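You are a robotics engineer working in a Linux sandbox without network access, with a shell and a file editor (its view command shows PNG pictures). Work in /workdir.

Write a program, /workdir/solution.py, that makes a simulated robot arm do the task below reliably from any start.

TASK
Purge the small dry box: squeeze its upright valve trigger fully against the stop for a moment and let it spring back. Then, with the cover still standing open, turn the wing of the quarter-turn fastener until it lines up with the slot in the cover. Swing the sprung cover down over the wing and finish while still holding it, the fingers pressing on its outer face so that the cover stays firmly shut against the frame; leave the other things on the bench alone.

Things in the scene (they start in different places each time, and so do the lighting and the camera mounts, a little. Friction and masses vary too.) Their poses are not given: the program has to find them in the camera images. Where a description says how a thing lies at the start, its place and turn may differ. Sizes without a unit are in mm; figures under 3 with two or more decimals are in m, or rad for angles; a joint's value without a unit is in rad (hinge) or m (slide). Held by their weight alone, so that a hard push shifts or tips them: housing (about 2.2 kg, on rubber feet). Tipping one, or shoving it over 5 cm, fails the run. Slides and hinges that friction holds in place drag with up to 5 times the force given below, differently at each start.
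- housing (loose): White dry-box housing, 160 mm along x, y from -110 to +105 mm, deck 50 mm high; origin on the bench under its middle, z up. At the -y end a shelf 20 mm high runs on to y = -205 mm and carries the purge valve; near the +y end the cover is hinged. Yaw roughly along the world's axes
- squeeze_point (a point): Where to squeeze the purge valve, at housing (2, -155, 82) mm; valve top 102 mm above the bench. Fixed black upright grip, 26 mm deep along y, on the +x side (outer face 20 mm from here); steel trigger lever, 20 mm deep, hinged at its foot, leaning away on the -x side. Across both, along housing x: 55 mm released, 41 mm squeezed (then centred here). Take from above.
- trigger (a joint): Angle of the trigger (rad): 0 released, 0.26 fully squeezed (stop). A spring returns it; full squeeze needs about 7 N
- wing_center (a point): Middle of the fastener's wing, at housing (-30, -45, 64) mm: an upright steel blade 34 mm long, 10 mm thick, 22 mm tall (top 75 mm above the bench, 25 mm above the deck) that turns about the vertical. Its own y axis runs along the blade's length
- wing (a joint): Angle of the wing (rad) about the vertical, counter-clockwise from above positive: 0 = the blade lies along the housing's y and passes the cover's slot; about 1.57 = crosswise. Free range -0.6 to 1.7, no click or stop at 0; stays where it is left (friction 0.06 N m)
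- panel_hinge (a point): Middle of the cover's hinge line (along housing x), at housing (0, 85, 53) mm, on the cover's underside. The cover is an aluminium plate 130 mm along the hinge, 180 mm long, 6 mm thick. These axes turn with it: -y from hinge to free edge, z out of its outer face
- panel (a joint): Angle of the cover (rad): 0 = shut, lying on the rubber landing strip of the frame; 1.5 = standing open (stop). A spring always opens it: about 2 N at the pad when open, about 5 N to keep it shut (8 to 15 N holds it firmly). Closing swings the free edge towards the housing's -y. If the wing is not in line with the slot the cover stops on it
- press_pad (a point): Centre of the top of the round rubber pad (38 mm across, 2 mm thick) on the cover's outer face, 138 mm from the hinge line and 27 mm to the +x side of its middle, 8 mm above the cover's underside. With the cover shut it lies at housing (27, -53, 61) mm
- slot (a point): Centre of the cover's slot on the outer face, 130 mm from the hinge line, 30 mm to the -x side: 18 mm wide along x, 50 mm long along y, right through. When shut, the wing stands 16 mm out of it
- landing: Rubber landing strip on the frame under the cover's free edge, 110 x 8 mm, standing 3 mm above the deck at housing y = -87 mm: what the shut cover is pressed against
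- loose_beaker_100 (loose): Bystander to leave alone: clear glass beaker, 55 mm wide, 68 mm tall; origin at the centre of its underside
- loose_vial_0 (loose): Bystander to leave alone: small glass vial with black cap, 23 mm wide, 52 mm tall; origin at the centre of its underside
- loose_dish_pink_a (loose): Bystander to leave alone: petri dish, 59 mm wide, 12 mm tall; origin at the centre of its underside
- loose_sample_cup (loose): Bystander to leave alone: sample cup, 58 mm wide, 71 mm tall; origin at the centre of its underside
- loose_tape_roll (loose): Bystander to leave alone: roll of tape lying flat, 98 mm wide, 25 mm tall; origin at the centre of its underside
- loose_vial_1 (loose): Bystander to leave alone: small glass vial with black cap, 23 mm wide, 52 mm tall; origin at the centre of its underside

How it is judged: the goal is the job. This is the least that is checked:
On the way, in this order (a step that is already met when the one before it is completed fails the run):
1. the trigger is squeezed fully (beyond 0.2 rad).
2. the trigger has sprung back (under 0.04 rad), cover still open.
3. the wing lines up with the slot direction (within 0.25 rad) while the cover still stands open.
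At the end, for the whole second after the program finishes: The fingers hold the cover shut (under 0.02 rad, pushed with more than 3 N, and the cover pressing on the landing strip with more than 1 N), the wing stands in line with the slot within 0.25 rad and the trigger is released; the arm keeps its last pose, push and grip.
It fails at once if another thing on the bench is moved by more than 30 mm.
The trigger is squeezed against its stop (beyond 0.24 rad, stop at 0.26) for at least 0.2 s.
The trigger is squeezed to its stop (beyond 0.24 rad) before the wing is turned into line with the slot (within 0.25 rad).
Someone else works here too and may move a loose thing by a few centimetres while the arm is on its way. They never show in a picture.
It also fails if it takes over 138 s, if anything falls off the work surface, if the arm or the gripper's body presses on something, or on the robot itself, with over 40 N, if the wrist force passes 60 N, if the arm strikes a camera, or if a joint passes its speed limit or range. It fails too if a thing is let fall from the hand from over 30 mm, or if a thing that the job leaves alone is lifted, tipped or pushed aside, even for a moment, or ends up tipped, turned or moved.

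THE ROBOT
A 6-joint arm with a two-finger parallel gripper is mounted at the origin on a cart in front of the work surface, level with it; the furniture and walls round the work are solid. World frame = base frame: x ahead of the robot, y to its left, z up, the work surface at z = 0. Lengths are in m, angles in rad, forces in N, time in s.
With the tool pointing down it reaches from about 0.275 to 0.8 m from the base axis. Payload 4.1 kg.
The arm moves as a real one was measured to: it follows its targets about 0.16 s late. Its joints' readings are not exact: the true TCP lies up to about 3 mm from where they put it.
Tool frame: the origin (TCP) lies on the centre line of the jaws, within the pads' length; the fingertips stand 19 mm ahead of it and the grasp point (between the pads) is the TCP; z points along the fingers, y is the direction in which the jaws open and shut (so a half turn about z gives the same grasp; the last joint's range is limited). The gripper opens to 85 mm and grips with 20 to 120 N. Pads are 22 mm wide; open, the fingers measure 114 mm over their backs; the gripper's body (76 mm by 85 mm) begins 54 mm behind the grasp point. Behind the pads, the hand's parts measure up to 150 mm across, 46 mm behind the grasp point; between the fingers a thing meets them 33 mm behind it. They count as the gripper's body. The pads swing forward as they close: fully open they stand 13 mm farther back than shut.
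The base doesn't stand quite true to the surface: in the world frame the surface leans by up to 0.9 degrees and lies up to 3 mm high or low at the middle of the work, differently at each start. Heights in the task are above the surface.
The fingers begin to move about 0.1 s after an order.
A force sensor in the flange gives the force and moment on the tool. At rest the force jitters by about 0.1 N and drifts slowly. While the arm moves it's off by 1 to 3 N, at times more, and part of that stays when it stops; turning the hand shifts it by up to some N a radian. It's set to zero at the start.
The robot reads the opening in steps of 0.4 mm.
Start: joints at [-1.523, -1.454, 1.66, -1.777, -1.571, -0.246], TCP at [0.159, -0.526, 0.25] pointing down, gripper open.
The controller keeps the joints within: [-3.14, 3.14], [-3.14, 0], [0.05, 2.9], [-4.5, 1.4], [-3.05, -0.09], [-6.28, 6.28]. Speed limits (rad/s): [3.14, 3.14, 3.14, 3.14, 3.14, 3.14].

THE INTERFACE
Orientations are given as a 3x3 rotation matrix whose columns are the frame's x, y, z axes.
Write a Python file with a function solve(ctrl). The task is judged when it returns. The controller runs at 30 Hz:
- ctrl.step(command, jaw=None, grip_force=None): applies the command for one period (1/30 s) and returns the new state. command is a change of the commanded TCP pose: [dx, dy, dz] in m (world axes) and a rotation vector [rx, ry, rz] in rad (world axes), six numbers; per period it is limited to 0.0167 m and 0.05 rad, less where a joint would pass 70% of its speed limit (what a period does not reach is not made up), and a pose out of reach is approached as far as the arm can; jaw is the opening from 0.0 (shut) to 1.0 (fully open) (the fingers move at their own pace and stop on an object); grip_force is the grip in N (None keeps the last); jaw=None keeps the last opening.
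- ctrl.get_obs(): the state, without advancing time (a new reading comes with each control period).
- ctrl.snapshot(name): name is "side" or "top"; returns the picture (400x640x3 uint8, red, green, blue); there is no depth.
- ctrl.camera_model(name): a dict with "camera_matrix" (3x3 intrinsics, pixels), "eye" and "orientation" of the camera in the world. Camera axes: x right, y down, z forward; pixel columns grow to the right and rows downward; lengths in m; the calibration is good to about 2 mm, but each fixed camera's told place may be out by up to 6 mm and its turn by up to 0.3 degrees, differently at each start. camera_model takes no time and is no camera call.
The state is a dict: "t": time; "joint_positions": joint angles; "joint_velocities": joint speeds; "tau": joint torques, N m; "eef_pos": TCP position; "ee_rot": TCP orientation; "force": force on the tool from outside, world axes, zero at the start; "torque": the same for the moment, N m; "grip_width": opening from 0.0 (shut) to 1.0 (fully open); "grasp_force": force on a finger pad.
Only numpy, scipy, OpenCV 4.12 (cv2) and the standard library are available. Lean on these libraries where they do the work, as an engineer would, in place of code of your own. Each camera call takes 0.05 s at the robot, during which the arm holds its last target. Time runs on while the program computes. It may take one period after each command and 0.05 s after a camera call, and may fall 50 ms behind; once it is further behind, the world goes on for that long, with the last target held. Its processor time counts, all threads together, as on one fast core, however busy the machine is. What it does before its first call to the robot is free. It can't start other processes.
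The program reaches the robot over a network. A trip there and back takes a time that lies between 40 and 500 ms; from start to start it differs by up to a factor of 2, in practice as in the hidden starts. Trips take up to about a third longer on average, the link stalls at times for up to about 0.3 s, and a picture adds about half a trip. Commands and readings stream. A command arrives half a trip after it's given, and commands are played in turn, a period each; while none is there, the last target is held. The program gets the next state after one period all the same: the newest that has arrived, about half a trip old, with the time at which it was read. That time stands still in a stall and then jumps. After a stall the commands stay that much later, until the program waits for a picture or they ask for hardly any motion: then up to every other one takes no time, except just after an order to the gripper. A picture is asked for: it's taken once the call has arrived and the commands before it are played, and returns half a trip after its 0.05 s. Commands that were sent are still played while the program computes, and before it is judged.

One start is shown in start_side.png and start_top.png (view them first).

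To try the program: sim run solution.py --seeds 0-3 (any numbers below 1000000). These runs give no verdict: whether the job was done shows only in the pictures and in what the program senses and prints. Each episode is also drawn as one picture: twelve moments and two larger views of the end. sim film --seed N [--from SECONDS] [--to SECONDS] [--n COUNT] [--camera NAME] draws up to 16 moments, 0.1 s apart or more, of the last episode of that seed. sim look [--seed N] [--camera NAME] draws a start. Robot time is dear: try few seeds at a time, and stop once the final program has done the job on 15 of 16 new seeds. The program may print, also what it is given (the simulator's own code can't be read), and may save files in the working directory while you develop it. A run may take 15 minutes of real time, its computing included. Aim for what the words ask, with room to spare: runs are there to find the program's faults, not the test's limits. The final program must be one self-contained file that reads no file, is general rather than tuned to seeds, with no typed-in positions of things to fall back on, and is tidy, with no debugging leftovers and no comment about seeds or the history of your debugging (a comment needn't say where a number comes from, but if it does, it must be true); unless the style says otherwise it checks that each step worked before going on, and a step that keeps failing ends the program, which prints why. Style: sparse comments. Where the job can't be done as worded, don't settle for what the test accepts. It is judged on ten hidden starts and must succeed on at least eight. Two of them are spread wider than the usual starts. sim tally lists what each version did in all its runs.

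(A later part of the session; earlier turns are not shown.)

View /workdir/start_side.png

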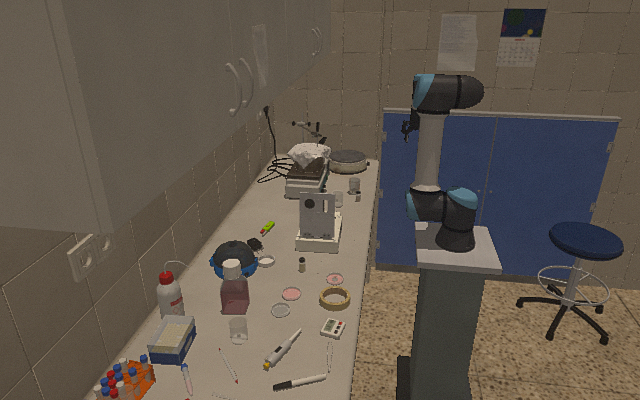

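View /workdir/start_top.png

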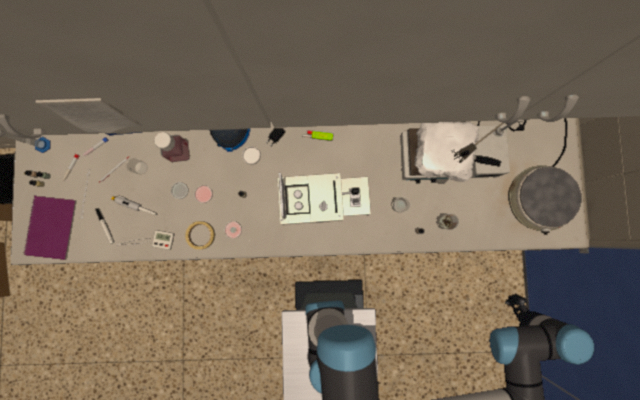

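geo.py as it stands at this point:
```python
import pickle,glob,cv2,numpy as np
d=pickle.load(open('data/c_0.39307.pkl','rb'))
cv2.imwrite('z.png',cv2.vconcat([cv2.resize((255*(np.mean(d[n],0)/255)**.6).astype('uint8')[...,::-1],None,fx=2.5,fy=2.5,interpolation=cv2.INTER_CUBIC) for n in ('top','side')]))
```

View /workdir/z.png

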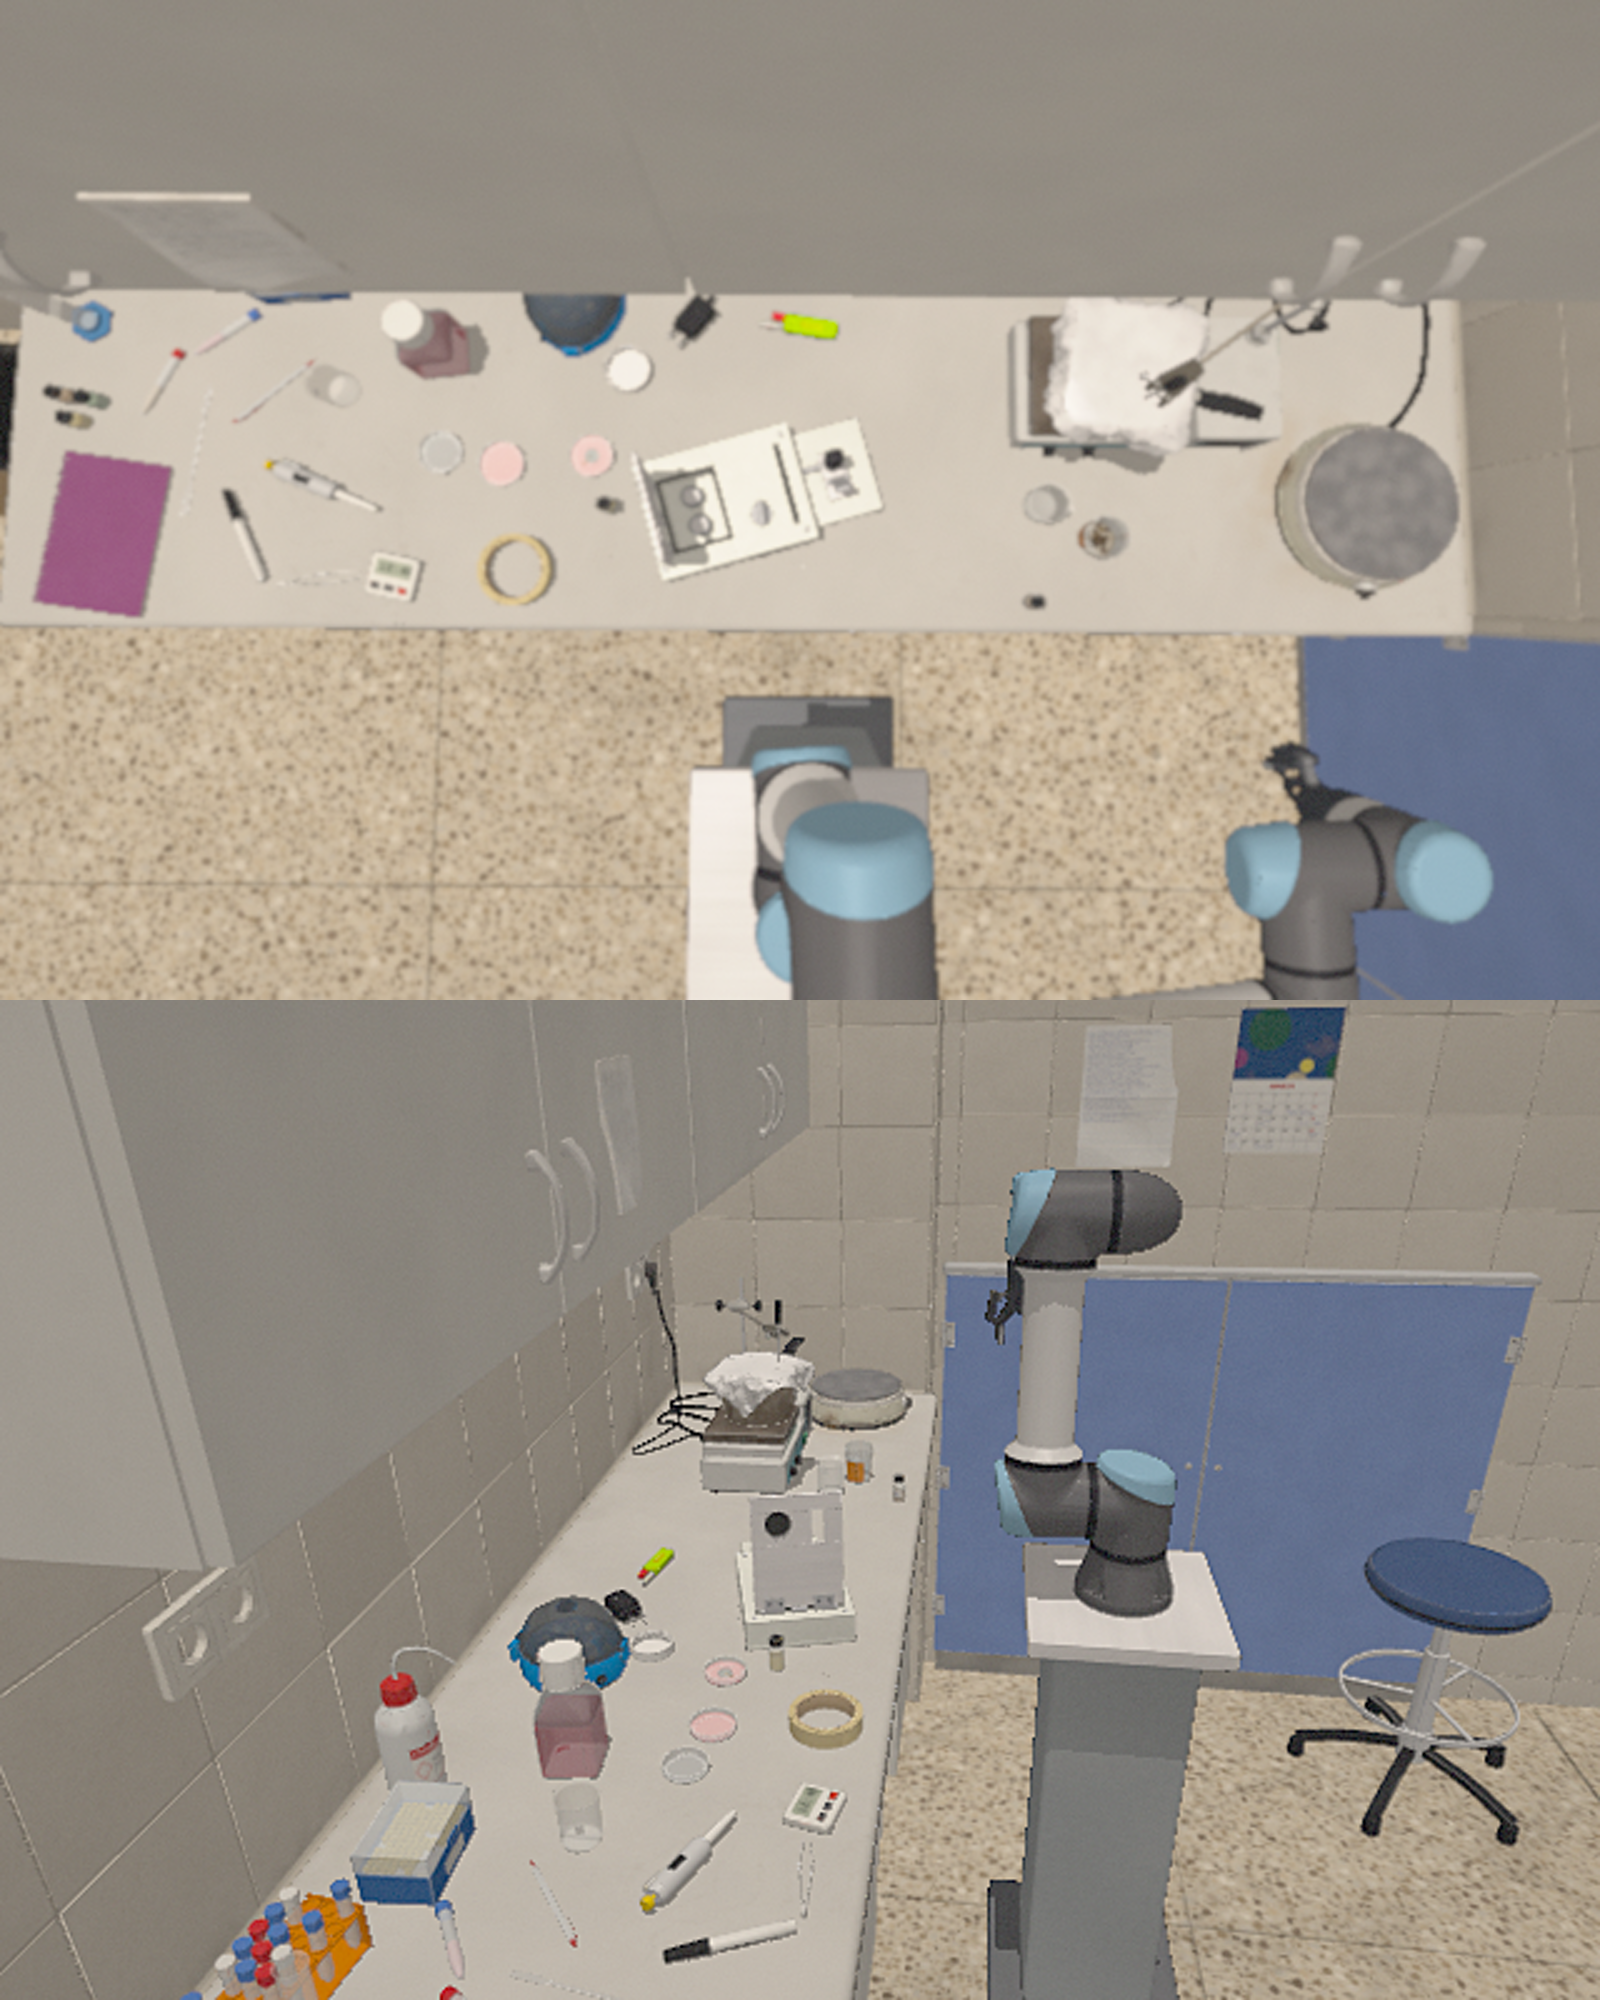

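```bash
cd /workdir; cat > geo.py <<'E'
import pickle,glob,cv2,numpy as np
d=pickle.load(open('data/c_0.39307.pkl','rb'))
def ray(n,u,v):
    m=d[n+'_m'];return m['eye'],m['orientation']@np.linalg.solve(m['camera_matrix'],[u/2.5,v/2.5,1])
def tri(a,b):
    s=np.linalg.lstsq(np.c_[a[1],-b[1]],b[0]-a[0],rcond=None)[0];return a[0]+s[0]*a[1],b[0]+s[1]*b[1]
e,r1=ray('top',200,290);_,r2=ray('top',1400,300);n=np.cross(r1,r2)
for p in ((235,565),(808,128),(560,315)):
    o,r=ray('side',*p);print(o+r*((e-o)@n)/(r@n))
print('clamp',tri(ray('top',1165,385),ray('side',778,330)))
print('foil',tri(ray('top',1070,440),ray('side',810,365)))
print('handle',tri(ray('top',1282,288),ray('side',765,135)))
print('wrist top',tri(ray('top',1445,880),ray('side',1020,190)))

# rough housing fit to average the deck
from scipy.optimize import least_squares
def rect(img,m,pose,xs,ys,z):
    X,Y=np.meshgrid(xs,ys,indexing='ij');c,s=np.cos(pose[2]),np.sin(pose[2])
    P=np.stack([pose[0]+c*X-s*Y,pose[1]+s*X+c*Y,0*X+z],-1)
    q=(P-m['eye'])@m['orientation']@m['camera_matrix'].T
    return cv2.remap(img,(q[...,0]/q[...,2]).astype('f4'),(q[...,1]/q[...,2]).astype('f4'),cv2.INTER_CUBIC)
out=[]
for f in sorted(glob.glob('data/c_*.pkl')):
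    d=pickle.load(open(f,'rb'));m=d['top_m']
    g=np.log(np.mean(d['top'],(0,3))+5).astype('f4')
    dark=cv2.morphologyEx(g,cv2.MORPH_BLACKHAT,np.ones((7,7)))
    xs=np.arange(.35,.7,.002);ys=np.arange(-.25,.15,.002)
    W=rect(dark,m,(0,0,0),xs,ys,.053)
    best=(-1,)
    u=np.arange(-35,36)*.002;X,Y=np.meshgrid(u,u,indexing='ij')
    for a in np.arange(-.6,.6,.01):
        c,s=np.cos(a),np.sin(a);x=c*X+s*Y;y=-s*X+c*Y
        T=cv2.GaussianBlur((np.clip((.056-abs(x))/.002,0,1)*np.clip((.005-abs(y))/.002,0,1)).astype('f4'),(0,0),1)
        T=T-cv2.GaussianBlur(T,(0,0),4)
        r=cv2.matchTemplate(W,T,cv2.TM_CCORR);_,v,_,l=cv2.minMaxLoc(r)
        if v>best[0]:best=(v,xs[l[1]+35]-s*.087,ys[l[0]+35]+c*.087,a)
    print(best)
    out.append(rect(np.mean(d['top'],0).astype('f4'),m,best[1:],np.arange(-.1,.1,.0005),np.arange(-.22,.12,.0005),.053))
out.append(np.median(out,0));out.append(out[-1])
cv2.imwrite('z.png',cv2.vconcat([cv2.hconcat(out[i:i+2]) for i in range(0,10,2)])[...,::-1])
M=out[-1].mean(2);np.save('M',M)
print([(round(-220+i*.5),int(M[185:215,i].mean())) for i in range(230,640,2)])
print([(round(-100+i*.5),int(M[i,460:480].mean())) for i in range(60,340,2)])
E
python3 geo.py
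```

View /workdir/z.png

```text
[0.6428305  1.07612123 0.59539031]
[ 0.63355577 -0.93101094  0.57352586]
[0.63983589 0.57833036 0.59240939]
clamp (array([ 0.62175217, -0.39774983,  0.28018508]), array([ 0.61223302, -0.39910364,  0.27876929]))
foil (array([ 0.56395743, -0.29799172,  0.24929502]), array([ 0.53707589, -0.30117916,  0.24622654]))
handle (array([ 0.6294209 , -0.37266466,  0.63425887]), array([ 0.62095287, -0.37407763,  0.63242554]))
wrist top (array([ 0.15024675, -0.53953396,  0.52462399]), array([ 0.17957384, -0.53900043,  0.51657138]))
(74.04885864257812, np.float64(0.49555071217283425), np.float64(-0.003525819477767228), np.float64(-0.10999999999999954))
(73.39289855957031, np.float64(0.5447218295920867), np.float64(0.09426588475318677), np.float64(0.13000000000000067))
(77.54999542236328, np.float64(0.5366855072482741), np.float64(0.1185653623791885), np.float64(-0.09999999999999953))
(50.33290100097656, np.float64(0.4844244271119533), np.float64(0.16359440127256686), np.float64(0.18000000000000071))
(64.74600219726562, np.float64(0.47139039148238293), np.float64(0.12496085293616217), np.float64(0.030000000000000582))
(75.80058288574219, np.float64(0.5079570585749222), np.float64(0.11561182313303729), np.float64(0.2800000000000008))
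(76.96476745605469, np.float64(0.5958420014676772), np.float64(0.04433889790468308), np.float64(-0.44999999999999984))
(80.54292297363281, np.float64(0.5198597490259516), np.float64(-0.001851208329500434), np.float64(0.14000000000000068))
[(-105, 215), (-104, 218), (-103, 219), (-102, 219), (-101, 220), (-100, 220), (-99, 221), (-98, 221), (-97, 222), (-96, 221), (-95, 217), (-94, 208), (-93, 195), (-92, 178), (-91, 155), (-90, 129), (-89, 105), (-88, 87), (-87, 80), (-86, 81), (-85, 95), (-84, 119), (-83, 146), (-82, 171), (-81, 192), (-80, 206), (-79, 214), (-78, 218), (-77, 220), (-76, 221), (-75, 220), (-74, 220), (-73, 220), (-72, 220), (-71, 219), (-70, 219), (-69, 219), (-68, 219), (-67, 219), (-66, 219), (-65, 219), (-64, 219), (-63, 219), (-62, 219), (-61, 220), (-60, 220), (-59, 220), (-58, 220), (-57, 220), (-56, 220), (-55, 220), (-54, 220), (-53, 220), (-52, 220), (-51, 219), (-50, 219), (-49, 219), (-48, 219), (-47, 219), (-46, 219), (-45, 219), (-44, 220), (-43, 220), (-42, 220), (-41, 220), (-40, 220), (-39, 221), (-38, 221), (-37, 221), (-36, 221), (-35, 221), (-34, 221), (-33, 221), (-32, 221), (-31, 221), (-30, 218), (-29, 216), (-28, 215), (-27, 214), (-26, 214), (-25, 214), (-24, 215), (-23, 215), (-22, 215), (-21, 215), (-20, 215), (-19, 215), (-18, 215), (-17, 215), (-16, 215), (-15, 215), (-14, 215), (-13, 215), (-12, 215), (-11, 215), (-10, 215), (-9, 216), (-8, 216), (-7, 216), (-6, 215), (-5, 211), (-4, 207), (-3, 199), (-2, 184), (-1, 164), (0, 144), (1, 125), (2, 115), (3, 112), (4, 113), (5, 123), (6, 138), (7, 156), (8, 171), (9, 182), (10, 190), (11, 198), (12, 205), (13, 209), (14, 213), (15, 214), (16, 214), (17, 214), (18, 214), (19, 214), (20, 213), (21, 212), (22, 212), (23, 211), (24, 208), (25, 204), (26, 198), (27, 190), (28, 182), (29, 177), (30, 173), (31, 168), (32, 163), (33, 160), (34, 157), (35, 155), (36, 156), (37, 157), (38, 159), (39, 161), (40, 162), (41, 164), (42, 166), (43, 168), (44, 171), (45, 175), (46, 179), (47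, 182), (48, 186), (49, 189), (50, 190), (51, 190), (52, 187), (53, 183), (54, 182), (55, 182), (56, 182), (57, 182), (58, 183), (59, 183), (60, 183), (61, 182), (62, 180), (63, 176), (64, 169), (65, 161), (66, 153), (67, 145), (68, 136), (69, 127), (70, 120), (71, 112), (72, 103), (73, 95), (74, 85), (75, 73), (76, 63), (77, 56), (78, 54), (79, 58), (80, 65), (81, 73), (82, 80), (83, 85), (84, 88), (85, 90), (86, 89), (87, 86), (88, 83), (89, 80), (90, 77), (91, 75), (92, 76), (93, 79), (94, 85), (95, 94), (96, 102), (97, 104), (98, 105), (99, 106)]
[(-70, 222), (-69, 222), (-68, 222), (-67, 222), (-66, 221), (-65, 221), (-64, 221), (-63, 220), (-62, 219), (-61, 218), (-60, 217), (-59, 216), (-58, 216), (-57, 215), (-56, 214), (-55, 212), (-54, 206), (-53, 192), (-52, 177), (-51, 162), (-50, 147), (-49, 132), (-48, 123), (-47, 126), (-46, 126), (-45, 130), (-44, 142), (-43, 158), (-42, 176), (-41, 190), (-40, 202), (-39, 208), (-38, 209), (-37, 209), (-36, 210), (-35, 210), (-34, 210), (-33, 209), (-32, 209), (-31, 209), (-30, 208), (-29, 208), (-28, 209), (-27, 209), (-26, 209), (-25, 209), (-24, 208), (-23, 208), (-22, 208), (-21, 207), (-20, 207), (-19, 207), (-18, 207), (-17, 208), (-16, 208), (-15, 208), (-14, 208), (-13, 208), (-12, 208), (-11, 209), (-10, 210), (-9, 211), (-8, 211), (-7, 211), (-6, 210), (-5, 210), (-4, 209), (-3, 209), (-2, 208), (-1, 208), (0, 208), (1, 209), (2, 210), (3, 210), (4, 210), (5, 209), (6, 209), (7, 208), (8, 208), (9, 207), (10, 206), (11, 205), (12, 204), (13, 203), (14, 203), (15, 202), (16, 202), (17, 202), (18, 202), (19, 202), (20, 203), (21, 204), (22, 205), (23, 206), (24, 207), (25, 208), (26, 208), (27, 209), (28, 210), (29, 210), (30, 211), (31, 211), (32, 211), (33, 211), (34, 210), (35, 207), (36, 203), (37, 198), (38, 188), (39, 176), (40, 166), (41, 158), (42, 143), (43, 125), (44, 108), (45, 92), (46, 81), (47, 83), (48, 79), (49, 89), (50, 106), (51, 127), (52, 151), (53, 171), (54, 187), (55, 199), (56, 210),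 (57, 215), (58, 215), (59, 216), (60, 215), (61, 215), (62, 214), (63, 214), (64, 214), (65, 214), (66, 214), (67, 214), (68, 214), (69, 214)]
[ WARN:0@3.244] global loadsave.cpp:1063 imwrite_ Unsupported depth image for selected encoder is fallbacked to CV_8U.
```

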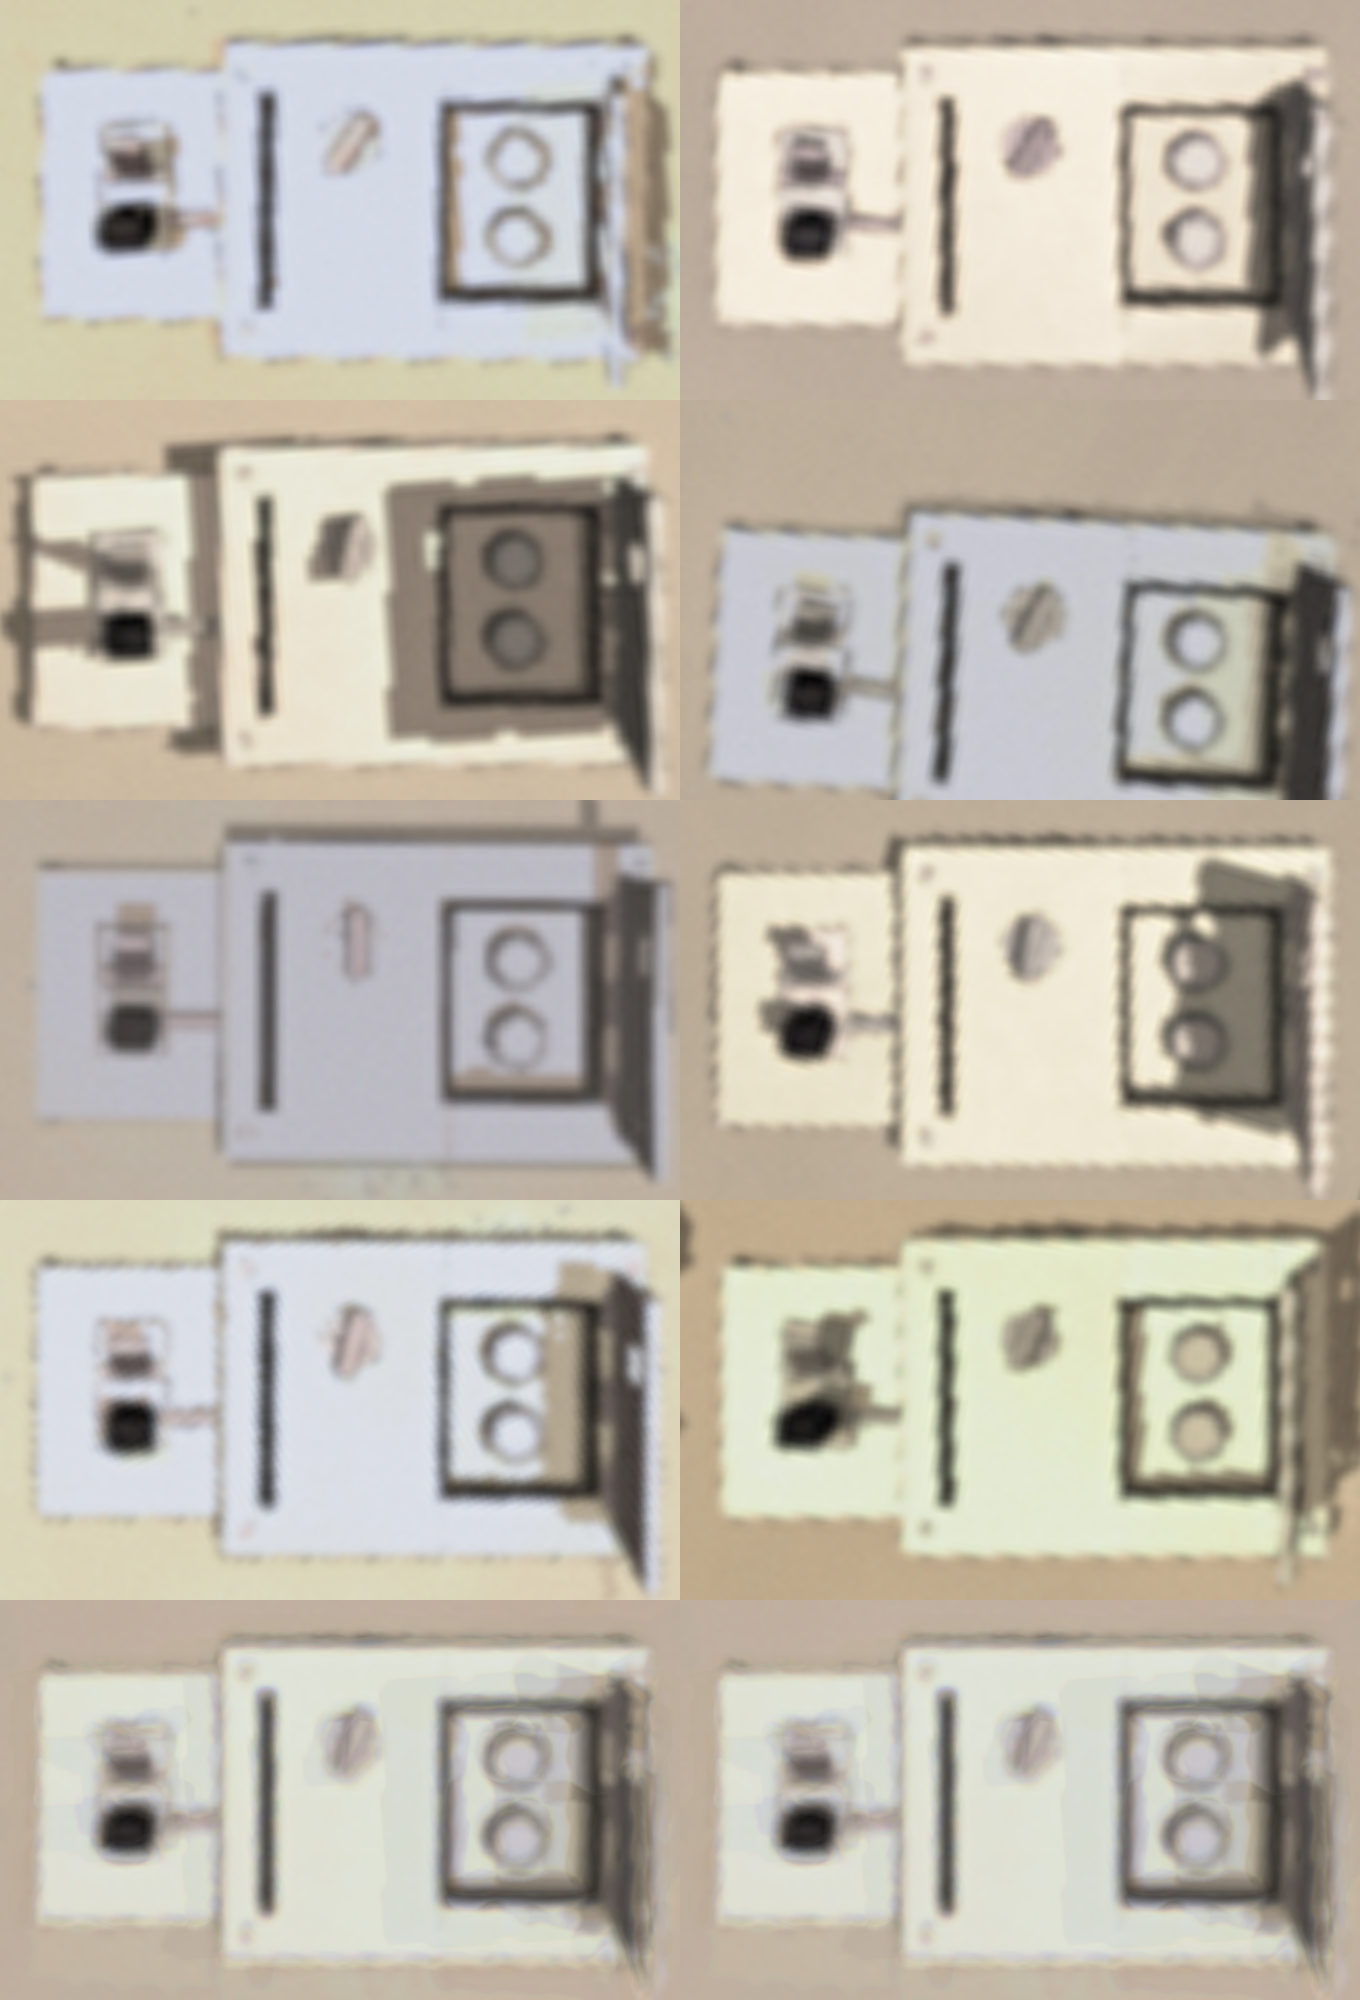

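```bash
cd /workdir; cat > vis.py <<'E'
import cv2
import numpy as np
from scipy.ndimage import map_coordinates
from scipy.optimize import minimize
from scipy.spatial.transform import Rotation

# Housing frame, m.
MARK_Z = 0.053
WING = np.array([-0.030, -0.045, 0.075])
# Dark bars on the deck, end to end: the landing strip, then the gasket's sides as measured in pictures.
BARS = np.array([[[-0.055, -0.087], [0.055, -0.087]],
                 [[-0.047, 0.003], [0.047, 0.003]],
                 [[-0.047, 0.003], [-0.047, 0.070]],
                 [[0.047, 0.003], [0.047, 0.070]]])


def turn(yaw):
    return Rotation.from_euler("z", yaw).as_matrix()


def to_world(pose, points):
    return np.asarray(points) @ turn(pose[2]).T + [pose[0], pose[1], 0.0]


def sample(image, camera, points):
    rays = (points - camera["eye"]) @ camera["orientation"] @ camera["camera_matrix"].T
    return map_coordinates(image, [rays[..., 1] / rays[..., 2], rays[..., 0] / rays[..., 2]], order=1)


def grid(xs, ys, z):
    return np.stack(np.broadcast_arrays(xs[:, None], ys[None, :], z), axis=-1)


def bar_pattern(points):
    """1 on the deck's dark bars, fading to 0 beside them."""
    outside = np.abs(points[..., None, :2] - BARS.mean(axis=1)) - np.abs(BARS[:, 1] - BARS[:, 0]) / 2
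    distance = np.linalg.norm(np.maximum(outside, 0), axis=-1).min(axis=-1)
    return np.exp(-0.5 * (distance / 0.0035) ** 2).astype(np.float32)


def log_grey(picture):
    return np.log(picture.mean(axis=2, dtype=np.float32) + 5)


CELL = 0.004
YAWS = np.arange(-0.9, 0.91, 0.04)
PATCH = grid(np.arange(-29, 30) * CELL, np.arange(-29, 30) * CELL, MARK_Z)
TEMPLATES = [bar_pattern(PATCH @ turn(yaw)) for yaw in YAWS]
BENCH = grid(np.arange(0.24, 0.82, CELL), np.arange(-0.45, 0.55, CELL), MARK_Z)
DECK = grid(np.arange(-0.068, 0.069, 0.002), np.arange(-0.102, 0.066, 0.002), MARK_Z).reshape(-1, 3)
DECK = DECK[bar_pattern(DECK) > 0.002]
DECK_PATTERN = bar_pattern(DECK)


def find_housing(picture, camera):
    """Housing pose (x, y, yaw) and how well the bars match there (1 is perfect)."""
    lines = cv2.morphologyEx(log_grey(picture), cv2.MORPH_BLACKHAT, np.ones((5, 5), np.uint8))
    lines = np.tanh(lines / 0.8)
    bench = sample(lines, camera, BENCH)
    scores = np.array([cv2.matchTemplate(bench, t, cv2.TM_CCOEFF_NORMED) for t in TEMPLATES])
    k, i, j = np.unravel_index(scores.argmax(), scores.shape)
    guess = np.append(BENCH[i + len(PATCH) // 2, j + len(PATCH) // 2, :2], YAWS[k])

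    def mismatch(pose):
        return -np.corrcoef(sample(lines, camera, to_world(pose, DECK)), DECK_PATTERN)[0, 1]

    simplex = guess + np.vstack([np.zeros(3), np.diag([0.003, 0.003, 0.03])])
    fit = minimize(mismatch, guess, method="Nelder-Mead",
                   options={"initial_simplex": simplex, "xatol": 2e-4, "fatol": 1e-4})
    return fit.x, -fit.fun


def find_wing_angle(picture, camera, pose):
    """The blade lies along the prevailing edges round its middle."""
    span = np.arange(-0.022, 0.0221, 0.001)
    patch = grid(span, span, 0.0)
    grey = sample(log_grey(picture), camera, to_world(pose, patch + WING - [0, 0, 0.008]))
    along_x, along_y = np.gradient(cv2.GaussianBlur(grey, (0, 0), 1.0))
    weight = np.exp(-0.5 * (np.linalg.norm(patch, axis=-1) / 0.007) ** 2)
    angle = np.angle(np.sum(weight * (along_x + 1j * along_y) ** 2)) / 2
    return np.clip((angle + 1.0) % np.pi - 1.0, -0.6, 1.7)
E
cat > tv.py <<'E'
from vis import *
import pickle,glob,time
out=[]
for f in sorted(glob.glob('data/c_*.pkl')):
    d=pickle.load(open(f,'rb'));m=d['top_m']
    for im in d['top'][:2]:
        t=time.process_time();p,s=find_housing(im,m);a=find_wing_angle(im,m,p);print(p.round(4),round(s,2),round(a,2),round(time.process_time()-t,2))
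    G=to_world(p,grid(np.arange(-.1,.1,.0005),np.arange(-.22,.12,.0005),.053))
    r=np.stack([sample(im[...,c],m,G) for c in (2,1,0)],-1).copy()
    px=lambda q:(int((q[1]+.22)/.0005),int((q[0]+.1)/.0005))
    for b in BARS: cv2.line(r,px(b[0]),px(b[1]),(0,0,255))
    e=np.array([-np.sin(a),np.cos(a)])
    for sg in (1,-1):cv2.line(r,px(WING[:2]+sg*.018*e),px(WING[:2]+sg*.035*e),(255,0,0))
    out.append(r)
cv2.imwrite('z.png',cv2.vconcat([cv2.hconcat(out[i:i+2]) for i in range(0,8,2)]))
q=d['obs']['joint_positions']
T=np.eye(4)
for th,dd,a,al in zip(q,[.1625,0,0,.1333,.0997,.0996],[0,-.425,-.3922,0,0,0],[np.pi/2,0,0,np.pi/2,-np.pi/2,0]):
    c,s=np.cos(th),np.sin(th);T=T@np.array([[c,-s*np.cos(al),s*np.sin(al),a*c],[s,c*np.cos(al),-c*np.sin(al),a*s],[0,np.sin(al),np.cos(al),dd],[0,0,0,1]]);print(T[:3,3])
E
python3 tv.py
```

View /workdir/z.png

```text
[ 0.4956 -0.0034 -0.1144] 0.96 1.01 0.15
[ 0.4956 -0.0034 -0.1143] 0.96 1.01 0.14
[0.5464 0.0947 0.13  ] 0.92 0.99 0.14
[0.5464 0.0947 0.1301] 0.93 0.99 0.12
[ 0.5383  0.1177 -0.0943] 0.92 1.31 0.13
[ 0.5383  0.1177 -0.094 ] 0.93 1.32 0.14
[0.5236 0.1706 0.1306] 0.94 1.13 0.13
[0.5236 0.1706 0.1307] 0.94 1.12 0.13
[0.471  0.1255 0.0251] 0.94 1.61 0.13
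[0.471  0.1255 0.0251] 0.95 1.61 0.13
[0.51   0.1162 0.2778] 0.91 1.44 0.15
[0.51   0.1162 0.2776] 0.91 1.43 0.15
[ 0.5941  0.045  -0.4498] 0.91 1.33 0.12
[ 0.5941  0.045  -0.4498] 0.91 1.34 0.12
[ 0.5173 -0.0017  0.1442] 0.92 1.13 0.12
[ 0.5173 -0.0017  0.1441] 0.92 1.14 0.12
[0.     0.     0.1625]
[-0.00237136  0.04968014  0.58457968]
[-0.0206735   0.43311144  0.50416629]
[-0.15382191  0.42675593  0.50416629]
[-0.15857543  0.52634254  0.50416785]
[-0.15857514  0.52634412  0.40456785]
```

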